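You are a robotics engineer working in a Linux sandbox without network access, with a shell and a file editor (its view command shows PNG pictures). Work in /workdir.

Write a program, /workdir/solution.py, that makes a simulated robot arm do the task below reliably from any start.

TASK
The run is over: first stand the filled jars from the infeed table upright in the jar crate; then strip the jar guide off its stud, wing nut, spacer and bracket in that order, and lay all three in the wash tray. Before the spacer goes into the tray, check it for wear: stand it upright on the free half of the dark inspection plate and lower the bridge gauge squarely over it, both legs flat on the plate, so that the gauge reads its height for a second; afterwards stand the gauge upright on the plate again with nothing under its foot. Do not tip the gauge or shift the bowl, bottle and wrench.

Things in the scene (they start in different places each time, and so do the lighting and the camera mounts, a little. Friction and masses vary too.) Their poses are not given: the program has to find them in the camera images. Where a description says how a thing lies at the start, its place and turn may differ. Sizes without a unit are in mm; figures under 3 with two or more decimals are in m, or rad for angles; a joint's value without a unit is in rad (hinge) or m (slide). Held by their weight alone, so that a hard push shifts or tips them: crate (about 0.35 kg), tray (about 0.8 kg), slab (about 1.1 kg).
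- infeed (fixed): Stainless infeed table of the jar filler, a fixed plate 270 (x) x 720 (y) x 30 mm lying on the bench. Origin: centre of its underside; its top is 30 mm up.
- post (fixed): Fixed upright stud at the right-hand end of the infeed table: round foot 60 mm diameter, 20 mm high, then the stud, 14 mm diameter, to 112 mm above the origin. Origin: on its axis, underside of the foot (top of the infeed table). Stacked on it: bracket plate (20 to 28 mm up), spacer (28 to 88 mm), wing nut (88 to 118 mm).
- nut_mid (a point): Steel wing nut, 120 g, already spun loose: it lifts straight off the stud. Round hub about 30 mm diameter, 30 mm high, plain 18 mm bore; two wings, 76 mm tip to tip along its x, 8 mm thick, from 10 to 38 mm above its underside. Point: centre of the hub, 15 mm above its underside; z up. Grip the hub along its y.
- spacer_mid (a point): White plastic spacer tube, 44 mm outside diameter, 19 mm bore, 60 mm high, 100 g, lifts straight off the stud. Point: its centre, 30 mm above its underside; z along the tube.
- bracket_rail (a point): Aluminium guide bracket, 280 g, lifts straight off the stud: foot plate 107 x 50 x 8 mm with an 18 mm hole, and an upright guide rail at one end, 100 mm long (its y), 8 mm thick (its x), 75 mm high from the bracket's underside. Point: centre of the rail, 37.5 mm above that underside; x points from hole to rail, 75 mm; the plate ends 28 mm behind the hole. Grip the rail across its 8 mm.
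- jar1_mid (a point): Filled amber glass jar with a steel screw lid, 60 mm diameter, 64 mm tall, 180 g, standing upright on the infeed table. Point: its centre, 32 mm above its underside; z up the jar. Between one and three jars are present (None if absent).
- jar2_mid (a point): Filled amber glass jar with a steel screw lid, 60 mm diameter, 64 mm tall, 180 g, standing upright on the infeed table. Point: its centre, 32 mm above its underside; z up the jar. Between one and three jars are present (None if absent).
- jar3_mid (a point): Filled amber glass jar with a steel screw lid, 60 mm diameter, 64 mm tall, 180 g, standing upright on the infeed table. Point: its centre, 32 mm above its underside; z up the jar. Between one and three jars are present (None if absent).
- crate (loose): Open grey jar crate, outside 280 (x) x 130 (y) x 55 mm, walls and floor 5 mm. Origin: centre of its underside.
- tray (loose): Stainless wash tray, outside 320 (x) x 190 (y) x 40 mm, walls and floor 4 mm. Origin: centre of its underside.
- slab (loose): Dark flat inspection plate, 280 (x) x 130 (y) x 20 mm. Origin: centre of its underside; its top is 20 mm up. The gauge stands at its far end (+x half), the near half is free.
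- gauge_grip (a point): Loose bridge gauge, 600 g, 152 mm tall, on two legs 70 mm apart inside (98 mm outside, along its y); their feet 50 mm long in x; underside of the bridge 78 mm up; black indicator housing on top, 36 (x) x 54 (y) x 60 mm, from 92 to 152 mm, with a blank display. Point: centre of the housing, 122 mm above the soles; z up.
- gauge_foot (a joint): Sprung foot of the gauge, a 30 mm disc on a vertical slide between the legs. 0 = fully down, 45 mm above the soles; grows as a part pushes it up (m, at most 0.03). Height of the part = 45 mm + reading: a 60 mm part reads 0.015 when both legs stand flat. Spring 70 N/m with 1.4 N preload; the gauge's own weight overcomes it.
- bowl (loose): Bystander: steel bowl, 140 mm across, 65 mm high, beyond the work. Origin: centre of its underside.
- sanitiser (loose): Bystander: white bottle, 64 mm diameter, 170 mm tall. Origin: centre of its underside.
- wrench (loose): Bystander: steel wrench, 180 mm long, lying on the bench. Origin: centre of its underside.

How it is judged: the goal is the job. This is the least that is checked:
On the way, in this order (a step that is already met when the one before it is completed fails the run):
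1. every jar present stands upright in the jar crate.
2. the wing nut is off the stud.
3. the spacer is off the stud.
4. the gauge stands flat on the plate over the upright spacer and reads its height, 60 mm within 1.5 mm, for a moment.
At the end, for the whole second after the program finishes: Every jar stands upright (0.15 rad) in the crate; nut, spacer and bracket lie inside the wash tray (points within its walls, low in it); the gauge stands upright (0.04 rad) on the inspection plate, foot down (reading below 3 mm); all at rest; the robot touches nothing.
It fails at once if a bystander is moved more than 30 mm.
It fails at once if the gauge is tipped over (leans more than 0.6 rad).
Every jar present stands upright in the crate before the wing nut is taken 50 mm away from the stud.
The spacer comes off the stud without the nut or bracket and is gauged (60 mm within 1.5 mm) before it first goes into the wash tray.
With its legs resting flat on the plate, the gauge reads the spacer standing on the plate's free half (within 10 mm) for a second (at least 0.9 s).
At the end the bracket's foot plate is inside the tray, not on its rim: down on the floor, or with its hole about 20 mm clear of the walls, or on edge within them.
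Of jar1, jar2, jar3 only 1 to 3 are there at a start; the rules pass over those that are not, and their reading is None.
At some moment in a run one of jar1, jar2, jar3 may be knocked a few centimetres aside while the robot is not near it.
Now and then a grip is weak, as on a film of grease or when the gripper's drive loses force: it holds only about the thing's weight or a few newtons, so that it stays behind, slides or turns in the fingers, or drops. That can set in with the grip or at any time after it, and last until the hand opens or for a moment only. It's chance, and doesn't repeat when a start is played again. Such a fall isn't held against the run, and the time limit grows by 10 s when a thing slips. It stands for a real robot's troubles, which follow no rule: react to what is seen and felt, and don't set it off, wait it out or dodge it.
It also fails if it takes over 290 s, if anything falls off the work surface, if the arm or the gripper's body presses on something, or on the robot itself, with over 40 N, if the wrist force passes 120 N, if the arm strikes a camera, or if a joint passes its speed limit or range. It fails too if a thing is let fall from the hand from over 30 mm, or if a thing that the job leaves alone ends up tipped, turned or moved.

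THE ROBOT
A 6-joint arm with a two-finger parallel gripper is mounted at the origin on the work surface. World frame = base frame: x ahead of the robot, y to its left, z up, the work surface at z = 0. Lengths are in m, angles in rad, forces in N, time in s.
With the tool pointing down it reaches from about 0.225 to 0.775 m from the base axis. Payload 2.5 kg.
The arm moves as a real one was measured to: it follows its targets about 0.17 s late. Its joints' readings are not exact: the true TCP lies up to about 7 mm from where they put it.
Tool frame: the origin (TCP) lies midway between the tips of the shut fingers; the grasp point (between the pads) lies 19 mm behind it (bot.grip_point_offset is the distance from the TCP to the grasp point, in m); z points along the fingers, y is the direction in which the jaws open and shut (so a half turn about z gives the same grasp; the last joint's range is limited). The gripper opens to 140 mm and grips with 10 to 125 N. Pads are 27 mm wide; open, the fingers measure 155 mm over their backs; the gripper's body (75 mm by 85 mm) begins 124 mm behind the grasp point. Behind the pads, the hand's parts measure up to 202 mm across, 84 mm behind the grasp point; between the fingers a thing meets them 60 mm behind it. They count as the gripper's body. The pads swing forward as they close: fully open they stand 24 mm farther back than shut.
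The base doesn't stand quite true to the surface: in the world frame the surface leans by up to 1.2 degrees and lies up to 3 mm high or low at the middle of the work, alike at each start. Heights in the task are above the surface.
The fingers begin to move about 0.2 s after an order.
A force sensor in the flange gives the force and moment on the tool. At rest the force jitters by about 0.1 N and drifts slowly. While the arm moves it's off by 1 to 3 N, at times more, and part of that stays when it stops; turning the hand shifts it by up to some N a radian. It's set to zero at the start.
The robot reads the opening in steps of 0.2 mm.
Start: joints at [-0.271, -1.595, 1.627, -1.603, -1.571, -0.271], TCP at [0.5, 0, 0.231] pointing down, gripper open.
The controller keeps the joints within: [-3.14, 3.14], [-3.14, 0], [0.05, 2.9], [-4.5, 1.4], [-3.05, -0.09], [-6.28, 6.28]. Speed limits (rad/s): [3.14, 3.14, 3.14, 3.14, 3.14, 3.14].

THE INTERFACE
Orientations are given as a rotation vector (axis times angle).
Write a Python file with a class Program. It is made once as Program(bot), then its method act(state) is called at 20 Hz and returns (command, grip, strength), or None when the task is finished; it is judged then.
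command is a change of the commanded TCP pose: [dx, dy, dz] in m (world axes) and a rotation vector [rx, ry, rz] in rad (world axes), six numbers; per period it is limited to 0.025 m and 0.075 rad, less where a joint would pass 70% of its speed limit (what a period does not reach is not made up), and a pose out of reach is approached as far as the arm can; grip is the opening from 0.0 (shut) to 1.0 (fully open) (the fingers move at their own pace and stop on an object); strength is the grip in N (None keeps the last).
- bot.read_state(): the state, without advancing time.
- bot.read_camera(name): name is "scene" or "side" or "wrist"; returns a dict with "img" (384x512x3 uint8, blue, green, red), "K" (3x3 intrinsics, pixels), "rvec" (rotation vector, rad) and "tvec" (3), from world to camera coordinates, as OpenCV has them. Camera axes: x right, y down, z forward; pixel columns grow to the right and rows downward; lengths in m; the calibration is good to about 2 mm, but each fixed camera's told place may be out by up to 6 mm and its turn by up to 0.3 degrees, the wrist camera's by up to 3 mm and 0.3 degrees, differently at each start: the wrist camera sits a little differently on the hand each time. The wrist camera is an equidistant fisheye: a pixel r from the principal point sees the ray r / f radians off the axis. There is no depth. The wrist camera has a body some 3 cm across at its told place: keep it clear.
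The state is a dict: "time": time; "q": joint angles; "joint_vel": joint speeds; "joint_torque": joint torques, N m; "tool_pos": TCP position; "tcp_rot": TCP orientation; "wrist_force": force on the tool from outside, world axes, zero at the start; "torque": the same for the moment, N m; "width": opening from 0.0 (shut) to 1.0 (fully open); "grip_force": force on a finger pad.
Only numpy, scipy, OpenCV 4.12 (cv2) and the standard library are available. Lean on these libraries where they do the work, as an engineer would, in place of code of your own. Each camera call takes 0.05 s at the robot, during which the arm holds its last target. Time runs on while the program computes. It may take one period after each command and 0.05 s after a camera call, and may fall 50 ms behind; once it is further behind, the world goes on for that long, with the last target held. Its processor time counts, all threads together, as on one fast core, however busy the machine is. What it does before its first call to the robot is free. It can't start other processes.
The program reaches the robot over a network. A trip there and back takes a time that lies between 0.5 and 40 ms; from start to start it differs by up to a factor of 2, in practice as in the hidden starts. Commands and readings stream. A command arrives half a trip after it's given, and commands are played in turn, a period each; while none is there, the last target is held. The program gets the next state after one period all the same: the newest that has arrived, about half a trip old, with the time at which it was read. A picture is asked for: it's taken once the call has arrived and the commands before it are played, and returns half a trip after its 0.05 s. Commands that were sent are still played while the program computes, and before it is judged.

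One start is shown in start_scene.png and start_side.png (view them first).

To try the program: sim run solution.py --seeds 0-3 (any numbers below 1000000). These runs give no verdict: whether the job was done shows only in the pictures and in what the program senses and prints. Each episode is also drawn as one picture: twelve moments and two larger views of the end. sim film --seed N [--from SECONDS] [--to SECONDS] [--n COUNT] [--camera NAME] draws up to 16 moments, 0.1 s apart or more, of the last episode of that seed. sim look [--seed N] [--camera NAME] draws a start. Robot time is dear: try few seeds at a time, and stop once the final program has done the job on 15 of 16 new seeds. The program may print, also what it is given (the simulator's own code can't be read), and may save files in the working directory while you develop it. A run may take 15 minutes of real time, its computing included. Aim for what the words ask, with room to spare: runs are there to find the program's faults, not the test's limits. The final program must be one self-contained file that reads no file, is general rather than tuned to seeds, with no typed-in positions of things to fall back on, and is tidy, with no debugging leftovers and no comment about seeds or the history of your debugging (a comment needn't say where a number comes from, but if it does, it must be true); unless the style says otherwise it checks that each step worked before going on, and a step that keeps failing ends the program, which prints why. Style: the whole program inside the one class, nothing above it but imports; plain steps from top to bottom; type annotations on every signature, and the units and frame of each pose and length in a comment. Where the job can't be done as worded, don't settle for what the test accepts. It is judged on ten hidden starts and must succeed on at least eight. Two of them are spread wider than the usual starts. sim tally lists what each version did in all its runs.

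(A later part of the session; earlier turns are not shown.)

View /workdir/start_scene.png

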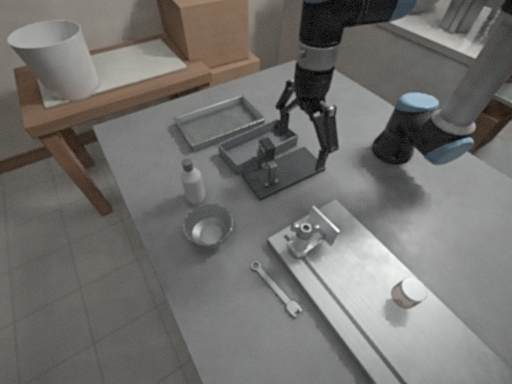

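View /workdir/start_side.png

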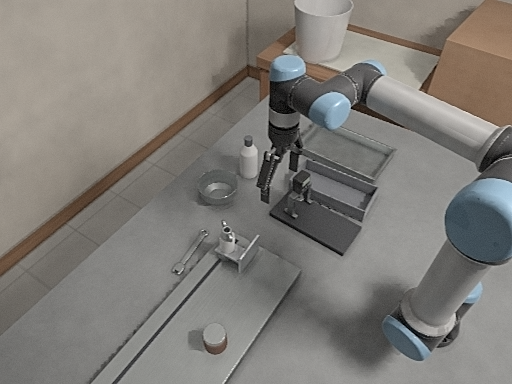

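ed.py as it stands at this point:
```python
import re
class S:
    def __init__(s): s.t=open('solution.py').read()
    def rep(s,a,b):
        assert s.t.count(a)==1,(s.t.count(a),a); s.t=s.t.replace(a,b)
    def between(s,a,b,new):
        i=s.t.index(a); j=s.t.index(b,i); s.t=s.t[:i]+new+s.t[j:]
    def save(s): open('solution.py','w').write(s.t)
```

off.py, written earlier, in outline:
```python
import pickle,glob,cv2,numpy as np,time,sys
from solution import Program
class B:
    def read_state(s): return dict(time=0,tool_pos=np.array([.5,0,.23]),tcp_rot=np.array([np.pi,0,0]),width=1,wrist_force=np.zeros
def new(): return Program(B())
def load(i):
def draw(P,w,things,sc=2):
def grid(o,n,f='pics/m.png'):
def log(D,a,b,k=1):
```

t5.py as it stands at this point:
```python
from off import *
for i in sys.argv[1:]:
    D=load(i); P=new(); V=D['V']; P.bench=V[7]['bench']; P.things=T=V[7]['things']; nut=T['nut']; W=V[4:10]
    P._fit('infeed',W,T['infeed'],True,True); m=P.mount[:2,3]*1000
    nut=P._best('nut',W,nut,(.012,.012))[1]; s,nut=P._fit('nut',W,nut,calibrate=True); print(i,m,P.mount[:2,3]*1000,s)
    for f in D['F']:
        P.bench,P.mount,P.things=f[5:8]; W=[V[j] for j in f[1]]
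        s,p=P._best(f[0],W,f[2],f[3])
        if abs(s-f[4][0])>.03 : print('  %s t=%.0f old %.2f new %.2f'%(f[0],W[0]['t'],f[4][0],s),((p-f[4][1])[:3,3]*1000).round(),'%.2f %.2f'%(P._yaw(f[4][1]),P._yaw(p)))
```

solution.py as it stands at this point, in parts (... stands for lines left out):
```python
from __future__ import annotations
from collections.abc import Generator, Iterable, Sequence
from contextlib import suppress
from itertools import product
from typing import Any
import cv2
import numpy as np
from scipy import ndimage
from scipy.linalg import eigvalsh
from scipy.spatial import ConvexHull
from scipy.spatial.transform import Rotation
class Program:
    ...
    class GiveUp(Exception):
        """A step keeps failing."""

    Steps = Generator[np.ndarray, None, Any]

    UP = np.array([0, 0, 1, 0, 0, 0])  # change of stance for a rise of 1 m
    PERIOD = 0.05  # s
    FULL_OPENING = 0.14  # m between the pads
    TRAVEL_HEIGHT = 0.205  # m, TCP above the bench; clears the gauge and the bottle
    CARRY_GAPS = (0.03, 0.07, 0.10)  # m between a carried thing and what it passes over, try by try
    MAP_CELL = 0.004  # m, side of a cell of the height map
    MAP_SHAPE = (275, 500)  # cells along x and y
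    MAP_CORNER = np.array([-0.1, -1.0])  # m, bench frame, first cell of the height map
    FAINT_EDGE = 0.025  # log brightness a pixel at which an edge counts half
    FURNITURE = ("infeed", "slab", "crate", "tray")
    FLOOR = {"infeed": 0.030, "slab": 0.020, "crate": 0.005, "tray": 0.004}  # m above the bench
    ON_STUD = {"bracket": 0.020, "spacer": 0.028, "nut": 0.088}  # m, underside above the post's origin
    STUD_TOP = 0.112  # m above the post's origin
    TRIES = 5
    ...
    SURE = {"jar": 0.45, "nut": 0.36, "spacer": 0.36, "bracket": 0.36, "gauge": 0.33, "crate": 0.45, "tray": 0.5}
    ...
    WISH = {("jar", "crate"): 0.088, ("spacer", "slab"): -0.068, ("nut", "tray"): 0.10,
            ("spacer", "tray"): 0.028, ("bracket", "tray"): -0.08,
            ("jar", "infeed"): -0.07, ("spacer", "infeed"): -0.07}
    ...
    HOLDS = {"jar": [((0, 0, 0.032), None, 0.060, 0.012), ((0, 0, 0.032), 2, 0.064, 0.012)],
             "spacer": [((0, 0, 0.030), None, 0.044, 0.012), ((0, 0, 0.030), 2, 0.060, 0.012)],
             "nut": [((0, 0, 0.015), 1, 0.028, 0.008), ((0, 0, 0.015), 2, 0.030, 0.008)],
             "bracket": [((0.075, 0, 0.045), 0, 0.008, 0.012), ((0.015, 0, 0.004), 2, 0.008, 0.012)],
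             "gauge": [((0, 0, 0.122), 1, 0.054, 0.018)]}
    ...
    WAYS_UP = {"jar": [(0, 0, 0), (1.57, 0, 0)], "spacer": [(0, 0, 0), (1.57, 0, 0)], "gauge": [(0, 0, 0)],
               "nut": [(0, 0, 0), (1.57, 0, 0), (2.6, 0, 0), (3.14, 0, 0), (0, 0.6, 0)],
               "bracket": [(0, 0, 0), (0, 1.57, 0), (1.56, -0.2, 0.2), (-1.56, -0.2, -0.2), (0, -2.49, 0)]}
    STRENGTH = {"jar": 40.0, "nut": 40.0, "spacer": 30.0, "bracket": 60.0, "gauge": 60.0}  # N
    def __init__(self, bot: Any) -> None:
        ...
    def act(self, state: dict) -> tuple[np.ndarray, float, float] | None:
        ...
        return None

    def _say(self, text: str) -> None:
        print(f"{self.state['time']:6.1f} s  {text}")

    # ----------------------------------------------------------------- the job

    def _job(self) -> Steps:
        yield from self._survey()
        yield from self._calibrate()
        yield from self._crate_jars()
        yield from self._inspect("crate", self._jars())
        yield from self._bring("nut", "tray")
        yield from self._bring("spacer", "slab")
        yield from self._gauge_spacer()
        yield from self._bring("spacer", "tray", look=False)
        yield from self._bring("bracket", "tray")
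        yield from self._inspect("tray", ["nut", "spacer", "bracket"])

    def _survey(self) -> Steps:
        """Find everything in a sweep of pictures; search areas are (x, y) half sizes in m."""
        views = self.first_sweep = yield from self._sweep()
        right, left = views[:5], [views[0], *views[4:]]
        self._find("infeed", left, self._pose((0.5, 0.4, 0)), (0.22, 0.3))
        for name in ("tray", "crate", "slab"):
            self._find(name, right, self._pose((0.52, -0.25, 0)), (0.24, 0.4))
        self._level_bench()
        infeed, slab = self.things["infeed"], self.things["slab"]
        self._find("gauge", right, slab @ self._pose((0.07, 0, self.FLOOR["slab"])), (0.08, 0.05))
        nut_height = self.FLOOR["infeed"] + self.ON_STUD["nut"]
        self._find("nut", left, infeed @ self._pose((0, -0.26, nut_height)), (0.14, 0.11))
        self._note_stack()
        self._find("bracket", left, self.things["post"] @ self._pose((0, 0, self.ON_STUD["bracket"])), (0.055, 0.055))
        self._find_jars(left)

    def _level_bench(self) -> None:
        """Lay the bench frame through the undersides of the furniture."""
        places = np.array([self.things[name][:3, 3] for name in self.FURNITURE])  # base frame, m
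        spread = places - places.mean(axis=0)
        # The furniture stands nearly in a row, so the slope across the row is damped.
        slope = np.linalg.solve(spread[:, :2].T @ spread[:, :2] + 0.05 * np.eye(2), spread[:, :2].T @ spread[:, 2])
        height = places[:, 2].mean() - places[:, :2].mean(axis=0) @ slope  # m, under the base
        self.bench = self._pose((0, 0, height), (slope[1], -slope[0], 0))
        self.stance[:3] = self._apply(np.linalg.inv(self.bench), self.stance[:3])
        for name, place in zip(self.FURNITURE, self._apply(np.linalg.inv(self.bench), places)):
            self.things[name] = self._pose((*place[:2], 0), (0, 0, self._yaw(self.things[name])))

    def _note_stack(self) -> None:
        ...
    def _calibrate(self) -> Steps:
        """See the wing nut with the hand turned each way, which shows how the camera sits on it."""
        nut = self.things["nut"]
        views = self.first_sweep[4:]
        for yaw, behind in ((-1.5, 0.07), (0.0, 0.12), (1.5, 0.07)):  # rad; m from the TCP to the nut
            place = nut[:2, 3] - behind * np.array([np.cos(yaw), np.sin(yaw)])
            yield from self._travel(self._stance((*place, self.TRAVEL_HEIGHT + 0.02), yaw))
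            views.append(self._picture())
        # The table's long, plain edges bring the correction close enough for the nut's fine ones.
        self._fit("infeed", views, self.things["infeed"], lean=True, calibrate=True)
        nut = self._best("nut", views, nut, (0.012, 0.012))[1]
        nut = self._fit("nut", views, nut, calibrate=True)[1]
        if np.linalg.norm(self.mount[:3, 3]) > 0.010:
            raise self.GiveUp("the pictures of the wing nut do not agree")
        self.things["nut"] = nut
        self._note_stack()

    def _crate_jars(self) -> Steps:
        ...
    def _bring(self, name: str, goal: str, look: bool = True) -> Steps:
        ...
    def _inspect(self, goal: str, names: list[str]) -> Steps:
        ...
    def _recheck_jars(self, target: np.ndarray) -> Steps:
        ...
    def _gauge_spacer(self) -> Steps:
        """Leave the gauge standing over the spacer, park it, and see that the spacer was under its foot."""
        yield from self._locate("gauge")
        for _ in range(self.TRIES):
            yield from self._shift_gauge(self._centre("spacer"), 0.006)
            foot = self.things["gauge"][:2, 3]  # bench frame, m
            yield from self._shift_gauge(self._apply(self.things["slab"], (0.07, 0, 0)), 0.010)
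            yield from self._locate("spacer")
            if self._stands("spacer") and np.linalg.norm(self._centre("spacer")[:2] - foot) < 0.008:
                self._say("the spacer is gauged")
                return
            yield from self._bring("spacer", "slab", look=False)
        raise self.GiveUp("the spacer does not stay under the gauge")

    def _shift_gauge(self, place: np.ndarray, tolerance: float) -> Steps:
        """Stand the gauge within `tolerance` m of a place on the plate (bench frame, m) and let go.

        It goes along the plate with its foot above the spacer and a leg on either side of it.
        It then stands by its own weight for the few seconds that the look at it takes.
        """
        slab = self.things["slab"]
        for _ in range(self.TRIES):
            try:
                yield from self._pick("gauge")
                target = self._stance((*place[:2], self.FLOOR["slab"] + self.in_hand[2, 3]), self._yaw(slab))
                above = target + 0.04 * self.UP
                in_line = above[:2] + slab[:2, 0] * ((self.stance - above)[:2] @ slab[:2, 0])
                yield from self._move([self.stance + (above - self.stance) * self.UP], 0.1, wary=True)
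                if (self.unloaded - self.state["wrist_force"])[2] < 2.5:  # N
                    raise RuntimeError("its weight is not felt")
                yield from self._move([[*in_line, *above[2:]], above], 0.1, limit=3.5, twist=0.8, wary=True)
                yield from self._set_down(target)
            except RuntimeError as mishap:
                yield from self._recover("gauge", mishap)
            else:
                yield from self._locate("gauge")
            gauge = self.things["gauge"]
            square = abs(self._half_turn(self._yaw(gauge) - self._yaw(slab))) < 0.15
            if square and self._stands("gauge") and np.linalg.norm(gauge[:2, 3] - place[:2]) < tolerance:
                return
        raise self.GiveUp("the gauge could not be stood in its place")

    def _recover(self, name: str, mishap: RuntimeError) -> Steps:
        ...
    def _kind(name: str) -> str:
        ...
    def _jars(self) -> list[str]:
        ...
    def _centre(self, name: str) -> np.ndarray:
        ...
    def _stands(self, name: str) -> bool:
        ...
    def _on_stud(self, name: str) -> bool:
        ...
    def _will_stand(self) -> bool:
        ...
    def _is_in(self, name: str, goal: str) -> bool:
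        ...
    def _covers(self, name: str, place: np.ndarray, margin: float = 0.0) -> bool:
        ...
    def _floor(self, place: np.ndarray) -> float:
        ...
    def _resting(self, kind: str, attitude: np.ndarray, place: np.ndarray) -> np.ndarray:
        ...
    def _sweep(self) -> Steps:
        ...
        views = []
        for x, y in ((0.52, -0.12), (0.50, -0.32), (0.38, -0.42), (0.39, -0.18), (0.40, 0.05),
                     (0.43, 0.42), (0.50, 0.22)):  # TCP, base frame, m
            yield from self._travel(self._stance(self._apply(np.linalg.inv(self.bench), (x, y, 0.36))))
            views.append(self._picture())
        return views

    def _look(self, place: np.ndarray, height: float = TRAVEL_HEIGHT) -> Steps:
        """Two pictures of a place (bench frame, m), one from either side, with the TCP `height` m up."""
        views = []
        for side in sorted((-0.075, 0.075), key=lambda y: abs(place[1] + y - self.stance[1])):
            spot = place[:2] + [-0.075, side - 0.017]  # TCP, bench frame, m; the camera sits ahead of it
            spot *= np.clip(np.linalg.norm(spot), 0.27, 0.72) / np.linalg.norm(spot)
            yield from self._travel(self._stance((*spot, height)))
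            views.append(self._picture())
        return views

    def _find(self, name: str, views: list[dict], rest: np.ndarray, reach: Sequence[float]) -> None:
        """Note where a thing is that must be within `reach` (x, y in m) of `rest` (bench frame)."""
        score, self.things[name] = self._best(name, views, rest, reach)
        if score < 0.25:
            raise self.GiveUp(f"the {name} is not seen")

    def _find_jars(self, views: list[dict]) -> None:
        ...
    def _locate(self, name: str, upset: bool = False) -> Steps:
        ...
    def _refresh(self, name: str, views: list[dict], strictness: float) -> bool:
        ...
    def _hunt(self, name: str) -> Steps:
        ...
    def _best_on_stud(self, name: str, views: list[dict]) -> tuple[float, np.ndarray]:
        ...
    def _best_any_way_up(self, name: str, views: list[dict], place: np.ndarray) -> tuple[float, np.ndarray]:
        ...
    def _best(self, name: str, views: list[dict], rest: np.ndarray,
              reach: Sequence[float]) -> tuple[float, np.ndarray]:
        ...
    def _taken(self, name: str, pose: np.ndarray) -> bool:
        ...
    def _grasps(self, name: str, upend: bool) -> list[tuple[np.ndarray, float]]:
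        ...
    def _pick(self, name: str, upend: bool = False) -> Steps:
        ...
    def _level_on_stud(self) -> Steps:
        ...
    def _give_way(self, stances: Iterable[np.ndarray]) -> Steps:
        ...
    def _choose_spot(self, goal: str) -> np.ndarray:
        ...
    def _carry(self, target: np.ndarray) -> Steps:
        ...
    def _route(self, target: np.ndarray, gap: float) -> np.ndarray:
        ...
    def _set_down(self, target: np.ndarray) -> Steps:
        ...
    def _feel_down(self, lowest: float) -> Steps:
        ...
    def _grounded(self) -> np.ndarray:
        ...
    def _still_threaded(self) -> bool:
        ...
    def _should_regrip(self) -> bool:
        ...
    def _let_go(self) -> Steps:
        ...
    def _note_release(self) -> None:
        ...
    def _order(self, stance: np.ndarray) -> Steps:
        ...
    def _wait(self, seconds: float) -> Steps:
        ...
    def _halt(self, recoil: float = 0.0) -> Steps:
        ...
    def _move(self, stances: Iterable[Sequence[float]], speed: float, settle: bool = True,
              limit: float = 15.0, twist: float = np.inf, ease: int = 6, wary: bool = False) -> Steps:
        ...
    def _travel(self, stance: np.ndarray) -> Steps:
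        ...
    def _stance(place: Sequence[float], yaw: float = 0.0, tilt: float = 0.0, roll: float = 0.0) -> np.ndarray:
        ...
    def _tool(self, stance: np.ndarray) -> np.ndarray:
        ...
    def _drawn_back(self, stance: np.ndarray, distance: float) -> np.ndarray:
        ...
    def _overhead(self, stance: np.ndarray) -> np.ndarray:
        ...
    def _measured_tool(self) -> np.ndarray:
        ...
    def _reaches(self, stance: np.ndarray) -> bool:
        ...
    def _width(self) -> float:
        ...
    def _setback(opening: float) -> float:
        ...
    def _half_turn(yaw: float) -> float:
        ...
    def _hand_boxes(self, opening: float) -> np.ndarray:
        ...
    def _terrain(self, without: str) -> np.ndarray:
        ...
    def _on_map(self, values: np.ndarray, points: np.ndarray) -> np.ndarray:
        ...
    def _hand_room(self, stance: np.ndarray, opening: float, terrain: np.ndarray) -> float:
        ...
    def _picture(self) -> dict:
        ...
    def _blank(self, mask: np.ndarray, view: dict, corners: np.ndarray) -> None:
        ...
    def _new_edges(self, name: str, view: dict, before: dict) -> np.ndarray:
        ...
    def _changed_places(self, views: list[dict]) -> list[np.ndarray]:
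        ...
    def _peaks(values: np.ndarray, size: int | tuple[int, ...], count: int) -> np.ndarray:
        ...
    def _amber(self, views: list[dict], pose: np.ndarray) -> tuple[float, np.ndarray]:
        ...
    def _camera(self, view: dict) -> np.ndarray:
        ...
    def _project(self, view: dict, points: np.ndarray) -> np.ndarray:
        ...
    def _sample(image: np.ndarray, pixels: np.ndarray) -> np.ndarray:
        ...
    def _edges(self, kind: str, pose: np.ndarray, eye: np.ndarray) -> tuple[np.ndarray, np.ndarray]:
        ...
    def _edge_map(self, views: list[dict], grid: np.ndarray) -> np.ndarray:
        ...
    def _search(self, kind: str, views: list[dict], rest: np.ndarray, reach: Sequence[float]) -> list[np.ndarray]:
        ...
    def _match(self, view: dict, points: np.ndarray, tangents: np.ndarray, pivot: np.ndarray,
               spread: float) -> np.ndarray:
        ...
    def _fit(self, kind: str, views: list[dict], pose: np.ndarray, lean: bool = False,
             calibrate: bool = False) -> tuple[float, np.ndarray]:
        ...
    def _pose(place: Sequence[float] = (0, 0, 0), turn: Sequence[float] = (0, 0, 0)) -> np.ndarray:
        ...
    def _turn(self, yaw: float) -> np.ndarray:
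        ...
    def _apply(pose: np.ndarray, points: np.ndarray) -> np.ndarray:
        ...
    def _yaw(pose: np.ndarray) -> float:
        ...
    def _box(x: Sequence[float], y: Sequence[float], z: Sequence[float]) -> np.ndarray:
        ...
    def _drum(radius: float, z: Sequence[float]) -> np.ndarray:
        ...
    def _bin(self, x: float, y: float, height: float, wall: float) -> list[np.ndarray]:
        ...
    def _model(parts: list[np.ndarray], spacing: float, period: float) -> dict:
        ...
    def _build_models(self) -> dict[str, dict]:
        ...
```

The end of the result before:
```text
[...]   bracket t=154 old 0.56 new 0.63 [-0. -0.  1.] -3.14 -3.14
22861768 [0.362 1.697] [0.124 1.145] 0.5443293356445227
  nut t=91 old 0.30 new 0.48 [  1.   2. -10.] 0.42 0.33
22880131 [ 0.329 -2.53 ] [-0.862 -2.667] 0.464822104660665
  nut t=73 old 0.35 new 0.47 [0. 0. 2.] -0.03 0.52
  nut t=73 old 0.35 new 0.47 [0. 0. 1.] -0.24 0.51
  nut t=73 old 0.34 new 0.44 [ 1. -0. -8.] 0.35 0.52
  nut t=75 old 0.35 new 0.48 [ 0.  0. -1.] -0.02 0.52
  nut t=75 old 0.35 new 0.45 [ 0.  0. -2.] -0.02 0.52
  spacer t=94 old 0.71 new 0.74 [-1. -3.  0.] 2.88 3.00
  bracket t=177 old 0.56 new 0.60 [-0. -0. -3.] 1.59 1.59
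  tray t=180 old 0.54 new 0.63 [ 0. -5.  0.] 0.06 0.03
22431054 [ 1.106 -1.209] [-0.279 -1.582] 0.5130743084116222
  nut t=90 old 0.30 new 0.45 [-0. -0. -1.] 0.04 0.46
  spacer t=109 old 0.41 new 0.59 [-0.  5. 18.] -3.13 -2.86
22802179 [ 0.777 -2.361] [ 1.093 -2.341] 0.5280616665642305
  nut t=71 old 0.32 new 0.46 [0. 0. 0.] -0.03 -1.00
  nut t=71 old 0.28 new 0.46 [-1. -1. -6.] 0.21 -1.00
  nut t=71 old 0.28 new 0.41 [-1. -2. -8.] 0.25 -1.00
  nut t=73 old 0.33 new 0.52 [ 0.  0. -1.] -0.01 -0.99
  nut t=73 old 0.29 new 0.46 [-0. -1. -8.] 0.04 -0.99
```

```bash
cd /workdir; python3 - <<'E'
from ed import S
s=S()
s.rep('''        score, self.things[name] = self._best(name, views, rest, reach)
        if score < 0.25:
''','''        found = [self._best(name, views, rest, reach)]
        if name in self.FURNITURE:  # a rim or a shadow doubles an edge, so the fits next to it get a try too
            shifts = product((-0.007, 0, 0.007), (-0.007, 0, 0.007), [rest[2, 3] - found[0][1][2, 3]])  # m
            found += [self._fit(name, views, self._pose(shift) @ found[0][1]) for shift in shifts]
        score, self.things[name] = max(found, key=lambda entry: entry[0])
        if score < 0.25:
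''')
s.save()
E
cat > t5.py <<'E'
from off import *
for i in sys.argv[1:]:
    D=load(i); P=new(); V=D['V']; r=[]
    for f in D['F'][:4]:
        P.bench,P.mount,P.things=f[5:8]; W=[V[j] for j in f[1]]
        P._find(f[0],W,f[2],f[3]); p=P.things[f[0]]; s=P._fit(f[0],W,p)[0]
        r.append('%s %.2f>%.2f %s z%.0f'%(f[0],f[4][0],s,((p-f[4][1])[:2,3]*1000).round().astype(int),p[2,3]*1000))
    print(i,' | '.join(r))
E
export OMP_NUM_THREADS=1; echo 22797857 22430975 22431147 22431067 22431054 22802179 22861768 22880131 18561194 18561237 18561198 18561300 19355474 19355330 20061415 20061506 | xargs -n4 -P4 python3 t5.py; sed -n '478,800p' solution.py; awk 'length>120' solution.py
```

```text
22431054 infeed 0.72>0.72 [0 0] z-3 | tray 0.62>0.62 [0 0] z3 | crate 0.57>0.54 [ 0 -1] z0 | slab 0.61>0.61 [0 0] z3
22802179 infeed 0.72>0.72 [0 0] z-2 | tray 0.63>0.63 [0 0] z7 | crate 0.42>0.40 [0 0] z6 | slab 0.52>0.53 [0 2] z-10
22861768 infeed 0.84>0.84 [0 0] z0 | tray 0.68>0.68 [0 0] z8 | crate 0.56>0.56 [0 0] z0 | slab 0.71>0.71 [0 0] z5
22880131 infeed 0.81>0.81 [0 0] z-2 | tray 0.49>0.67 [-1  9] z7 | crate 0.57>0.58 [0 0] z3 | slab 0.74>0.74 [0 0] z3
22797857 infeed 0.75>0.75 [0 0] z-2 | tray 0.54>0.71 [  0 -10] z5 | crate 0.53>0.53 [ 0 -1] z3 | slab 0.68>0.68 [0 0] z3
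22430975 infeed 0.78>0.78 [0 0] z-5 | tray 0.64>0.64 [0 0] z3 | crate 0.51>0.54 [0 0] z5 | slab 0.51>0.51 [0 0] z-4
22431147 infeed 0.71>0.71 [0 0] z-3 | tray 0.70>0.70 [0 0] z6 | crate 0.62>0.62 [0 0] z3 | slab 0.72>0.72 [0 0] z4
22431067 infeed 0.69>0.68 [0 0] z-5 | tray 0.68>0.68 [0 0] z7 | crate 0.57>0.56 [0 1] z4 | slab 0.68>0.68 [0 0] z1
19355474 infeed 0.68>0.68 [0 0] z-0 | tray 0.62>0.63 [0 0] z6 | crate 0.51>0.52 [0 0] z1 | slab 0.67>0.68 [0 0] z6
19355330 infeed 0.75>0.76 [0 0] z-4 | tray 0.66>0.68 [0 0] z6 | crate 0.53>0.54 [0 0] z1 | slab 0.65>0.64 [0 0] z-2
20061415 infeed 0.67>0.67 [0 0] z-4 | tray 0.65>0.65 [0 0] z6 | crate 0.53>0.53 [0 0] z7 | slab 0.70>0.70 [0 0] z3
20061506 infeed 0.67>0.67 [0 0] z-3 | tray 0.66>0.66 [0 0] z2 | crate 0.52>0.52 [0 0] z-1 | slab 0.65>0.65 [0 0] z3
18561194 infeed 0.68>0.62 [0 0] z-6 | tray 0.70>0.67 [0 0] z5 | crate 0.51>0.51 [0 0] z-0 | slab 0.66>0.65 [0 0] z6
18561237 infeed 0.72>0.64 [0 0] z-2 | tray 0.70>0.67 [0 0] z6 | crate 0.61>0.56 [0 0] z6 | slab 0.67>0.67 [0 0] z1
18561198 infeed 0.72>0.73 [0 0] z-6 | tray 0.62>0.63 [0 0] z2 | crate 0.61>0.59 [0 0] z-5 | slab 0.74>0.67 [0 0] z1
18561300 infeed 0.82>0.79 [0 0] z-7 | tray 0.70>0.67 [0 0] z2 | crate 0.65>0.66 [0 0] z0 | slab 0.63>0.64 [0 0] z-1
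            sink = middle[2] - max(middle[2] - depth, points[:, 2].min() + 0.007, points[:, 2].max() - 0.055)
            for line in lines:
                x, y, z = np.copysign(1, line[1]) * np.array(line)
                yaw, roll = np.arctan2(-x, y), np.arcsin(z) if kind == "bracket" else 0.0
                for tilt in (0.0, -np.pi / 4, np.pi / 4) if upend and axis is None else (0.0,):
                    fingers = self._tool(self._stance(middle, yaw, tilt, roll))[:3, 2]
                    if not tilt or fingers @ pose[:3, 2] < 0 or pose[2, 2] < -0.95 or kind == "spacer":
                        beyond = 0.2 * width if tilt else sink + self._setback(width)  # m, TCP past the middle
                        grasps.append((self._stance(middle + beyond * fingers, yaw, tilt, roll), width))
        return [grasp for grasp in grasps if self._reaches(grasp[0])]

    def _pick(self, name: str, upend: bool = False) -> Steps:
        """Grip a thing where the hand has most room, and lift it clear of what it rests on."""
        terrain, options = self._terrain(name), []
        for (grasp, width), play in product(self._grasps(name, upend), (0.022, 0.012)):  # play: m of spare opening
            room = self._hand_room(grasp, width + play, terrain)
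            merit = min(room, 0.015) + 0.4 * play - 0.002 * abs(grasp[3]) + 0.02 * (grasp[4] != 0 and room > 0.003)
            if room > -0.006:
                options.append((merit, grasp, width, play))
        if not options:
            raise self.GiveUp(f"the {name} lies where the hand cannot get at it")
        _, grasp, width, play = max(options, key=lambda option: option[0])
        self.opening, self.strength = width + play, 15.0
        yield from self._travel(self._drawn_back(grasp, 0.06))
        yield from self._move([grasp], 0.04, limit=6.0)
        self.unloaded, self.weakened, self.opening = self.state["wrist_force"], False, 0.0
        yield from self._give_way([grasp] * 10)
        self.strength = self.STRENGTH[self._kind(name)]
        yield from self._give_way([self.stance] * 6)
        if not max(width - 0.007, 0.003) < self._width() < width + 0.009:
            raise RuntimeError(f"the fingers shut to {1000 * self._width():.0f} mm")
        self.held, self.held_width = name, self._width()
        self.in_hand = np.linalg.inv(self._tool(grasp)) @ self.things[name]
        if name == "spacer" and self.in_hand[2, 2] > 0:  # its ends are alike: the one in the hand is its top
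            self.in_hand = self.in_hand @ self._pose((0, 0, 0.060), (np.pi, 0, 0))
        rise = 0.01  # m
        if self._on_stud(name):
            yield from self._level_on_stud()
            rise += self.things["post"][2, 3] + self.STUD_TOP - self.things[name][2, 3]
        yield from self._give_way(np.linspace(self.stance, self.stance + rise * self.UP, int(rise / 0.003) + 2))

    def _level_on_stud(self) -> Steps:
        """Take the hand's roll out by turning about the held part's hole, so that it does not bind."""
        hole = self._apply(self.in_hand, (0, 0, 0.004))  # tool frame, m
        pivot = self._apply(self._tool(self.stance), hole)  # bench frame, m
        rolls = np.linspace(self.stance[5], 0, int(abs(self.stance[5]) / 0.014) + 2)
        turns = [self._stance((0, 0, 0), *self.stance[3:5], roll) for roll in rolls]
        arc = [turn + self._stance(pivot - self._apply(self._tool(turn), hole)) for turn in turns]
        yield from self._give_way(arc)

    def _give_way(self, stances: Iterable[np.ndarray]) -> Steps:
        """Pass through stances, one a period, while gripping and lifting, yielding to sideways force."""
        for step in np.diff([self.stance, *stances], axis=0):
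            force = self.state["wrist_force"] - self.unloaded
            if self.held and force[2] < -35:
                yield from self._halt()
                raise RuntimeError("it jams")
            if self._should_regrip():
                raise RuntimeError("the grip has gone weak")
            push = np.sign(force[:2]) * (np.abs(force[:2]) - 2.0).clip(0, 15)
            yield from self._order(self.stance + step + self._stance((*(2e-5 * push), 0)))

    def _choose_spot(self, goal: str) -> np.ndarray:
        """Stance that sets the held thing down in `goal`, with room for it and for the hand."""
        kind, base, terrain = self._kind(self.held), self.things[goal], self._terrain(self.held)
        model, floor, tilt = self.models[kind], self.FLOOR[goal], -self.stance[4]
        room = ndimage.distance_transform_edt(np.abs(terrain - floor) < 0.002) * self.MAP_CELL
        spots = np.array(list(product(np.arange(-0.128, 0.13, 0.004), np.arange(-0.06, 0.061, 0.006), [0])))
        places = self._apply(base, spots)[:, :2]  # from the goal's frame to the bench frame, m
        away = 0.03 * np.abs(spots[:, 0] - self.WISH.get((kind, goal), 0.0))
        away += (0.3 if goal == "slab" else 0.01 if goal == "tray" else 0.08) * np.abs(spots[:, 1])
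        away += 2 * (np.linalg.norm(places, axis=1) - 0.735).clip(0)  # near the end of the arm's reach
        options = []
        for turn in np.radians(np.arange(-180, 180, 15) if tilt else np.arange(-90, 91, 15)):
            yaw = self._yaw(base) + turn
            hanging = self._tool(self._stance((0, 0, 0), yaw, tilt)) @ self.in_hand
            points, middle = self._apply(hanging, model["points"]), self._apply(hanging, model["centre"])
            gaps = self._on_map(room, places[:, None] + (points - middle)[::3, :2]).min(axis=1)
            merit = gaps.clip(0, 0.022) + 3 * gaps.clip(0, 0.008) - away
            merit -= 0.001 * abs(yaw) + 0.0012 * abs(yaw - self.stance[3])
            if goal == "infeed":
                merit -= 0.06 * np.abs(places @ hanging[:2, 2])  # lying across the arm, either end can be reached
            for i in np.argsort(-merit)[:4]:
                stance = self._stance((*(places[i] - middle[:2]), floor - points[:, 2].min()), yaw, tilt)
                if self._reaches(stance):
                    hand = self._hand_room(stance, self.held_width + 0.016, terrain)
                    options.append((merit[i] + min(hand, 0.012) + 3 * min(hand, 0.003), stance))
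        if not options:
            raise self.GiveUp(f"no place at the {goal} is in reach")
        return max(options, key=lambda option: option[0])[1]

    def _carry(self, target: np.ndarray) -> Steps:
        """Take the held thing to above the stance `target`; if it has slid down and catches, go higher."""
        twist = np.inf if target[4] or abs(self.stance[5]) > 0.05 else 0.8  # N m; leaning changes the moment too
        for gap in self.CARRY_GAPS:
            route = self._route(target, gap)
            try:
                if route[0, 2] > self.stance[2]:
                    yield from self._move(route[:1], 0.15, settle=False, limit=40.0, wary=True)
                yield from self._move(route[1:], 0.22, limit=12.0, twist=twist, wary=True)
                return
            except RuntimeError:
                if not self.held or self._should_regrip() or gap == self.CARRY_GAPS[-1]:
                    raise

    def _route(self, target: np.ndarray, gap: float) -> np.ndarray:
        """Stances that keep the load and hand `gap` m above things, going round tall ones where that pays."""
        terrain = ndimage.maximum_filter(self._terrain(self.held), 9)
        load = self._apply(self.in_hand, self.models[self._kind(self.held)]["points"][::3])
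        hand = [self._box(*np.linspace(low, high, 5).T) for low, high in self._hand_boxes(self.held_width)]
        body = np.vstack([load, *hand])  # tool frame, m
        share = np.linspace(0, 1, 50)
        turned = np.array([body @ self._tool(stance)[:3, :3].T for stance in np.linspace(self.stance, target, 50)])
        nearest = 0.5 if target[4] else 0.3  # m from the base axis; a leaning hand needs more room
        routes = []
        # Detours towards the robot: their depth (m), and how late along the way they bulge.
        for inward, late in product((0.0, 0.05, 0.10, 0.16, 0.24), (0.7, 1.0, 1.6)):
            route = self.stance + share[:, None] * (target - self.stance)
            radius = np.linalg.norm(route[:, :2], axis=1)
            bent = np.maximum(radius - inward * np.sin(np.pi * share ** late), np.minimum(radius, nearest))
            route[:, :2] *= (bent / radius)[:, None]
            ground = self._on_map(terrain, turned + route[:, None, :3])
            touching = (ground - turned[..., 2]).max(axis=1)  # TCP heights, m
            run = np.r_[0, np.cumsum(np.linalg.norm(np.diff(route[:, :2], axis=0), axis=1))]
            route[:, 2] = (touching + gap - (np.abs(run[:, None] - run) - 0.015).clip(0)).max(axis=1)  # ramps
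            underside = touching + turned[:, :len(load), 2].min(axis=1)  # of the load, m
            routes.append((np.diff(run) @ (1 + (underside[1:] / 0.04) ** 2), route))
        return min(routes, key=lambda entry: entry[0])[1]

    def _set_down(self, target: np.ndarray) -> Steps:
        """Lower the held thing to about the stance `target` until it is felt to stand, and let go."""
        if self.stance[2] > target[2] + 0.04 and not self.weakened:
            yield from self._move([target + 0.035 * self.UP], 0.09)
        yield from self._feel_down(target[2] - 0.015)
        yield from self._let_go()

    def _feel_down(self, lowest: float) -> Steps:
        """Go down until the held thing is borne, slowest near the TCP height `lowest` (bench frame, m)."""
        hanging = self.state["wrist_force"][2]
        borne = 6.0 if self.held == "gauge" else 3.0  # N; the gauge's sprung foot gives up to 3.5 N
        while self.state["wrist_force"][2] - hanging < borne:
            if self.stance[2] < lowest:
                raise RuntimeError("no ground is felt under it")
            speed = 0.028 if self.stance[2] > lowest + 0.019 else 0.010  # m/s
            yield from self._order(self.stance - speed * self.PERIOD * self.UP)
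        yield from self._halt()

    def _grounded(self) -> np.ndarray:
        """The stance straight below the present one at which the held thing would rest."""
        model, pose = self.models[self._kind(self.held)], self._tool(self.stance) @ self.in_hand
        if self._still_threaded():
            return self.stance - (pose - self.things[self.held])[2, 3] * self.UP
        drop = self._apply(pose, model["points"])[:, 2].min() - self._floor(self._apply(pose, model["centre"]))
        return self.stance - drop * self.UP

    def _still_threaded(self) -> bool:
        """Whether the stud still runs through the held part."""
        offset = (self._tool(self.stance) @ self.in_hand - self.things["post"])[:3, 3]  # bench axes, m
        return self._on_stud(self.held) and np.linalg.norm(offset[:2]) < 0.015 and offset[2] < self.STUD_TOP

    def _should_regrip(self) -> bool:
        """Whether the grip has gone weak, and the thing can go back down its stud or on clear, level ground."""
        if not self.held or not self.weakened:
            return False
        if self._still_threaded():
            return True
        model, stance, terrain = self.models[self._kind(self.held)], self._grounded(), self._terrain(self.held)
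        points = self._apply(self._tool(stance) @ self.in_hand, model["points"])
        level = np.abs(self._on_map(terrain, points) - points[:, 2].min()).max() < 0.002
        return level and not stance[4] and self._hand_room(stance, self.held_width + 0.016, terrain) > 0.003

    def _let_go(self) -> Steps:
        """Open the fingers a little, rise clear, then open them fully."""
        if self.held:
            self._note_release()
        self.opening = min(self._width() + 0.016, self.FULL_OPENING)
        yield from self._wait(0.5)
        clear = self._drawn_back(self.stance, 0.07)
        yield from self._move([clear, self._overhead(clear)], 0.25, settle=False, limit=np.inf)
        self.opening = self.FULL_OPENING

    def _note_release(self) -> None:
        """Expect the thing that leaves the hand straight below it."""
        name, self.held = self.held, None
        kind, pose = self._kind(name), self._measured_tool() @ self.in_hand
        attitude = self._turn(self._yaw(pose)) if pose[2, 2] > 0.85 else pose
        if np.linalg.norm((pose - self.things[name])[:2, 3]) > 0.008:
            self.things[name] = self._resting(kind, attitude, self._apply(pose, self.models[kind]["centre"]))

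    # ------------------------------------------------------------------ motion

    def _order(self, stance: np.ndarray) -> Steps:
        """Order a stance for one period, and notice if the grip weakens or loses its thing."""
        self.stance = np.array(stance, float)
        before, self.ordered = self.ordered, self.bench @ self._tool(self.stance)
        turn = Rotation.from_matrix(self.ordered[:3, :3] @ before[:3, :3].T).as_rotvec()
        yield np.r_[(self.ordered - before)[:3, 3], turn]
        if self.held and self.state["grip_force"] < 0.6 * self.strength:
            self.weakened = True
        if self.held and self._width() < 0.5 * self.held_width:
            self._note_release()
            raise RuntimeError("it slipped out of the fingers")

    def _wait(self, seconds: float) -> Steps:
        for _ in range(round(seconds / self.PERIOD)):
            yield from self._order(self.stance)

    def _halt(self, recoil: float = 0.0) -> Steps:
        """Take back the part of the move that the lagging arm has not made yet, and a share `recoil` more."""
        lag = self._stance(self.stance[:3] - self._measured_tool()[:3, 3])
        yield from self._move([self.stance - (1 + recoil) * lag], 0.4, limit=np.inf, ease=1)

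    def _move(self, stances: Iterable[Sequence[float]], speed: float, settle: bool = True,
              limit: float = 15.0, twist: float = np.inf, ease: int = 6, wary: bool = False) -> Steps:
        """Pass through stances at `speed` m/s, easing in and out over `ease` periods.

        A change of wrist force beyond `limit` N or of moment beyond `twist` N m stops the move;
        so does a weak grip, if `wary`.
        """
        path = np.vstack([self.stance, *stances])
        legs = np.diff(path, axis=0)
        seconds = np.maximum(np.linalg.norm(legs[:, :3], axis=1) / speed, np.linalg.norm(legs[:, 3:], axis=1) / 1.0)
        clock = np.r_[0, np.cumsum(seconds + 1e-6)]
        ticks = np.linspace(0, clock[-1], int(clock[-1] / self.PERIOD) + 2)
        track = np.stack([np.convolve(np.pad(np.interp(ticks, clock, column), ease - 1, "edge"),
                                      np.ones(ease) / ease, "valid") for column in path.T], axis=1)[1:]
        force, moment = self.state["wrist_force"], self.state["torque"]
        for i in range(len(track) + (12 if settle else 0)):
            yield from self._order(track[min(i, len(track) - 1)])
            pushed = np.linalg.norm(self.state["wrist_force"] - force) > limit
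            if pushed or np.linalg.norm(self.state["torque"] - moment) > twist:
                yield from self._halt(recoil=0.3)
                raise RuntimeError("something is in the way")
            if wary and self._should_regrip():
                raise RuntimeError("the grip has gone weak")
            if i > len(track) + 2 and np.linalg.norm(self.state["tool_pos"] - self.ordered[:3, 3]) < 0.0004:
                break

    def _travel(self, stance: np.ndarray) -> Steps:
        """Take the empty hand to a stance, over the top of everything."""
        corners = [self._overhead(self.stance), self._overhead(stance)]
        if stance[2] < self.TRAVEL_HEIGHT:
            yield from self._move(corners, 0.35, settle=False)
            yield from self._move([stance], 0.25)
        else:
            yield from self._move(corners, 0.35)

    # ------------------------------------------------------ the hand and its room

    @staticmethod
    def _stance(place: Sequence[float], yaw: float = 0.0, tilt: float = 0.0, roll: float = 0.0) -> np.ndarray:
        """Stance from a TCP place (bench frame, m) and angles (rad)."""
        return np.array([*place, yaw, tilt, roll], float)

    def _tool(self, stance: np.ndarray) -> np.ndarray:
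        """TCP pose (bench frame, m) of a stance."""
        return self._pose(stance[:3], Rotation.from_euler("ZYX", stance[3:] + [0, 0, np.pi]).as_rotvec())

    def _drawn_back(self, stance: np.ndarray, distance: float) -> np.ndarray:
        """The stance `distance` m back along the fingers."""
        return stance - self._stance(distance * self._tool(stance)[:3, 2])

    def _overhead(self, stance: np.ndarray) -> np.ndarray:
        """The stance raised to at least the travel height."""
        return stance + max(0.0, self.TRAVEL_HEIGHT - stance[2]) * self.UP

    def _measured_tool(self) -> np.ndarray:
        """TCP pose (bench frame, m) as the joints read."""
        return np.linalg.inv(self.bench) @ self._pose(self.state["tool_pos"], self.state["tcp_rot"])

    def _reaches(self, stance: np.ndarray) -> bool:
        """Whether both the TCP and the wrist behind it are within the arm's reach at a stance."""
        radii = np.linalg.norm(self._apply(self._tool(stance), [(0, 0, 0), (0, 0, -0.35)])[:, :2], axis=1)  # m
        return bool(radii.min() > (0.33 if stance[4] else 0.23) and radii.max() < 0.775)

    def _width(self) -> float:
        """Measured gap between the pads, m."""
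        return self.state["width"] * self.FULL_OPENING

    @staticmethod
    def _setback(opening: float) -> float:
        """How far (m) the fingertips stand behind the TCP at an opening (m)."""
        return 0.024 * (max(opening, 0.0) / 0.14) ** 2.4

    @staticmethod
    def _half_turn(yaw: float) -> float:
        """The yaw (rad) nearest 0 that differs from `yaw` by half turns."""
        return (yaw + np.pi / 2) % np.pi - np.pi / 2

    def _hand_boxes(self, opening: float) -> np.ndarray:
        """Low and high corners (tool frame, m) of boxes round pads, links, knuckles, body and camera."""
        y, tip = opening / 2, -self._setback(opening)
        wide = max(y + 0.033, 0.068)
        finger = np.array([[(-0.014, y, -0.079), (0.014, y + 0.009, tip)],
                           [(-0.016, y, -0.110), (0.016, y + 0.032, tip - 0.050)]])
        return np.vstack([finger, np.sort(finger * [1, -1, 1], axis=1),
                          [[(-0.020, -wide, -0.150), (0.020, wide, -0.095)],
                           [(-0.045, -0.068, -0.350), (0.045, 0.068, -0.140)],
                           [(0.045, -0.040, -0.250), (0.090, 0.005, -0.205)]]])

    def _terrain(self, without: str) -> np.ndarray:
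        """Height map (m above the bench) of all known things but one."""
        tops = []
        for name, pose in self.things.items():
            if name != without:
                tops += [self._apply(pose, part) for part in self.models[self._kind(name)]["parts"]]
        terrain = np.zeros(self.MAP_SHAPE, np.float32)
        for corners in sorted(tops, key=lambda part: part[:, 2].max()):
            cells = np.rint((corners[:, :2] - self.MAP_CORNER) / self.MAP_CELL).astype(np.int32)
            cv2.fillConvexPoly(terrain, cv2.convexHull(cells[:, ::-1].copy()), corners[:, 2].max())
        return terrain

    def _on_map(self, values: np.ndarray, points: np.ndarray) -> np.ndarray:
        """Values of a map under points (bench frame, m)."""
        cells = np.rint((points[..., :2] - self.MAP_CORNER) / self.MAP_CELL).astype(int)
        cells = cells.clip(0, np.array(values.shape) - 1)
        return values[cells[..., 0], cells[..., 1]]

    def _hand_room(self, stance: np.ndarray, opening: float, terrain: np.ndarray) -> float:
        """Gap (m, negative if they overlap) between the hand at a stance and things that reach up to it."""
        cells = np.argwhere(terrain > stance[2] - 0.002)
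        points = np.c_[cells * self.MAP_CELL + self.MAP_CORNER, terrain[tuple(cells.T)]]
        points = points[np.linalg.norm(points[:, :2] - stance[:2], axis=1) < 0.14 + 0.2 * abs(stance[4])]
```

```bash
cd /workdir; python3 - <<'E'
from ed import S
s=S()
s.rep('''undersides of the furniture."""
        places = np.array([self.things[name][:3, 3] for name in self.FURNITURE])''','''undersides of the infeed table, the crate and the tray."""
        places = np.array([self.things[name][:3, 3] for name in ("infeed", "crate", "tray")])''')
s.rep('# The furniture stands nearly','# They stand nearly')
s.rep('''        for name, place in zip(self.FURNITURE, self._apply(np.linalg.inv(self.bench), places)):
            self.things[name] = self._pose((*place[:2], 0), (0, 0, self._yaw(self.things[name])))''','''        for name in self.FURNITURE:
            pose = np.linalg.inv(self.bench) @ self.things[name]  # bench frame, m
            self.things[name] = self._pose((*pose[:2, 3], 0), (0, 0, self._yaw(pose)))''')
s.between('    def _still_threaded','        model, stance, terrain =','''    def _can_go_back(self) -> bool:
        """Whether the held thing is still straight above where it was gripped, and not yet off the stud."""
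        pose = self._tool(self.stance) @ self.in_hand  # bench frame, m
        if self._on_stud(self.held):
            offset = (pose - self.things["post"])[:3, 3]
            return np.linalg.norm(offset[:2]) < 0.015 and offset[2] < self.STUD_TOP
        return np.linalg.norm((pose - self.things[self.held])[:2, 3]) < 0.003

    def _should_regrip(self) -> bool:
        """Whether the grip has gone weak, and the thing can go back or down on clear, level ground."""
        if not self.held or not self.weakened:
            return False
        if self._can_go_back():
            return True
''')
s.rep('self._still_threaded()','self._can_go_back()')
s.rep('''        else:
            yield from self._move(corners, 0.35)
''','''        else:
            yield from self._move(corners, 0.35)
        reached = self._pose(self.state["tool_pos"], self.state["tcp_rot"])  # base frame, m
        if np.linalg.norm((reached - self.ordered)[:3, 3]) > 0.002 and np.abs(self.state["joint_vel"]).max() < 0.01:
            self.ordered = reached  # the controller cut a command short; the next one makes it up
            yield from self._move([stance], 0.25)
''')
s.rep('Take the empty hand to','Take the hand to')
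s.rep('''        seconds = np.maximum(np.linalg.norm(legs[:, :3], axis=1) / speed, np.linalg.norm(legs[:, 3:], axis=1) / 1.0)''','''        seconds = np.maximum(np.linalg.norm(legs[:, :3], axis=1) / speed,
                             np.linalg.norm(legs[:, 3:], axis=1) / self.TURN_RATE)''')
s.rep('''    FULL_OPENING =''','''    TURN_RATE = 1.0  # rad/s of the hand
    FULL_OPENING =''')
s.rep('''"""Find everything in a sweep of pictures; search areas are (x, y) half sizes in m."""''','''"""Find everything in a sweep of pictures.

        A search area is a centre pose and (x, y) half sizes, in m. The furniture is searched for
        over the left and right of the arm's reach (base frame), the rest relative to the furniture.
        """''')
s.rep('"""See the wing nut with the hand','"""See the stud with the hand')
s.rep('''    def _job(self) -> Steps:
''','''    def _job(self) -> Steps:
        """The whole job, in order."""
''')
s.rep('''place: np.ndarray, height: float = TRAVEL''','''place: np.ndarray, height: float = TRAVEL''')
s.rep('''above = target + 0.04 * self.UP
''','''above = target + 0.04 * self.UP  # m; the foot then clears the spacer by 25 mm
''')
s.rep('''(0.07, 0, 0)), 0.010)
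''','''(0.07, 0, 0)), 0.010)  # plate's frame, m
''')
s.rep('''axis=1) - 0.735).clip(0)  # near the end''','''axis=1) - 0.735).clip(0)  # m; near the end''')
s.save()
E
awk 'length>120' solution.py; python3 -m pyflakes solution.py 2>&1 | head; wc -l solution.py; time sim run solution.py --seeds 100-107 > f1.log; grep -v ' is at the' f1.log
```

```text
1117 solution.py
seed 100: ran (176.5 s, 10.2 s of it while the program computed)
  peaks (forces smoothed over 0.04 s; joint_speed as a share of its limit): {'wrist_N': 26.86, 'joint_speed': 0.36}
  printed:
     135.6 s  the spacer is gauged
     174.5 s  job done
seed 101: ran (209.31 s, 10.28 s of it while the program computed)
  peaks (forces smoothed over 0.04 s; joint_speed as a share of its limit): {'wrist_N': 8.1, 'joint_speed': 0.44}
  printed:
     166.5 s  the spacer is gauged
     207.4 s  job done
seed 102: ran (153.92 s, 8.62 s of it while the program computed)
  peaks (forces smoothed over 0.04 s; joint_speed as a share of its limit): {'wrist_N': 17.99, 'joint_speed': 0.43}
  printed:
     112.8 s  the spacer is gauged
     152.0 s  job done
seed 103: ran (208.96 s, 10.49 s of it while the program computed)
  peaks (forces smoothed over 0.04 s; joint_speed as a share of its limit): {'wrist_N': 17.96, 'joint_speed': 0.42}
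  printed:
     167.4 s  the spacer is gauged
     206.9 s  job done
seed 104: ran (216.25 s, 10.31 s of it while the program computed)
  peaks (forces smoothed over 0.04 s; joint_speed as a share of its limit): {'wrist_N': 17.9, 'joint_speed': 0.42}
  printed:
     137.6 s  gauge: something is in the way
     172.8 s  the spacer is gauged
     214.3 s  job done
seed 105: ran (194.42 s, 9.69 s of it while the program computed)
  peaks (forces smoothed over 0.04 s; joint_speed as a share of its limit): {'wrist_N': 27.44, 'joint_speed': 0.43}
  printed:
     100.1 s  spacer: the grip has gone weak
     151.7 s  the spacer is gauged
     192.6 s  job done
seed 106: ran (182.51 s, 10.01 s of it while the program computed)
  peaks (forces smoothed over 0.04 s; joint_speed as a share of its limit): {'wrist_N': 19.65, 'joint_speed': 0.37}
  printed:
     139.8 s  the spacer is gauged
     180.6 s  job done
seed 107: ran (163.12 s, 8.96 s of it while the program computed)
  peaks (forces smoothed over 0.04 s; joint_speed as a share of its limit): {'wrist_N': 17.99, 'joint_speed': 0.43}
  printed:
     112.9 s  the spacer is gauged
     117.5 s  spacer: the grip has gone weak
     161.1 s  job done
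seed 100 drawn, picture: /workdir/pics/film_54_100.png
seed 101 drawn, picture: /workdir/pics/film_54_101.png
seed 102 drawn, picture: /workdir/pics/film_54_102.png
seed 103 drawn, picture: /workdir/pics/film_54_103.png
seed 104 drawn, picture: /workdir/pics/film_54_104.png
seed 105 drawn, picture: /workdir/pics/film_54_105.png
seed 106 drawn, picture: /workdir/pics/film_54_106.png
seed 107 drawn, picture: /workdir/pics/film_54_107.png
8 run

real	14m15.976s
user	0m0.052s
sys	0m0.019s
```

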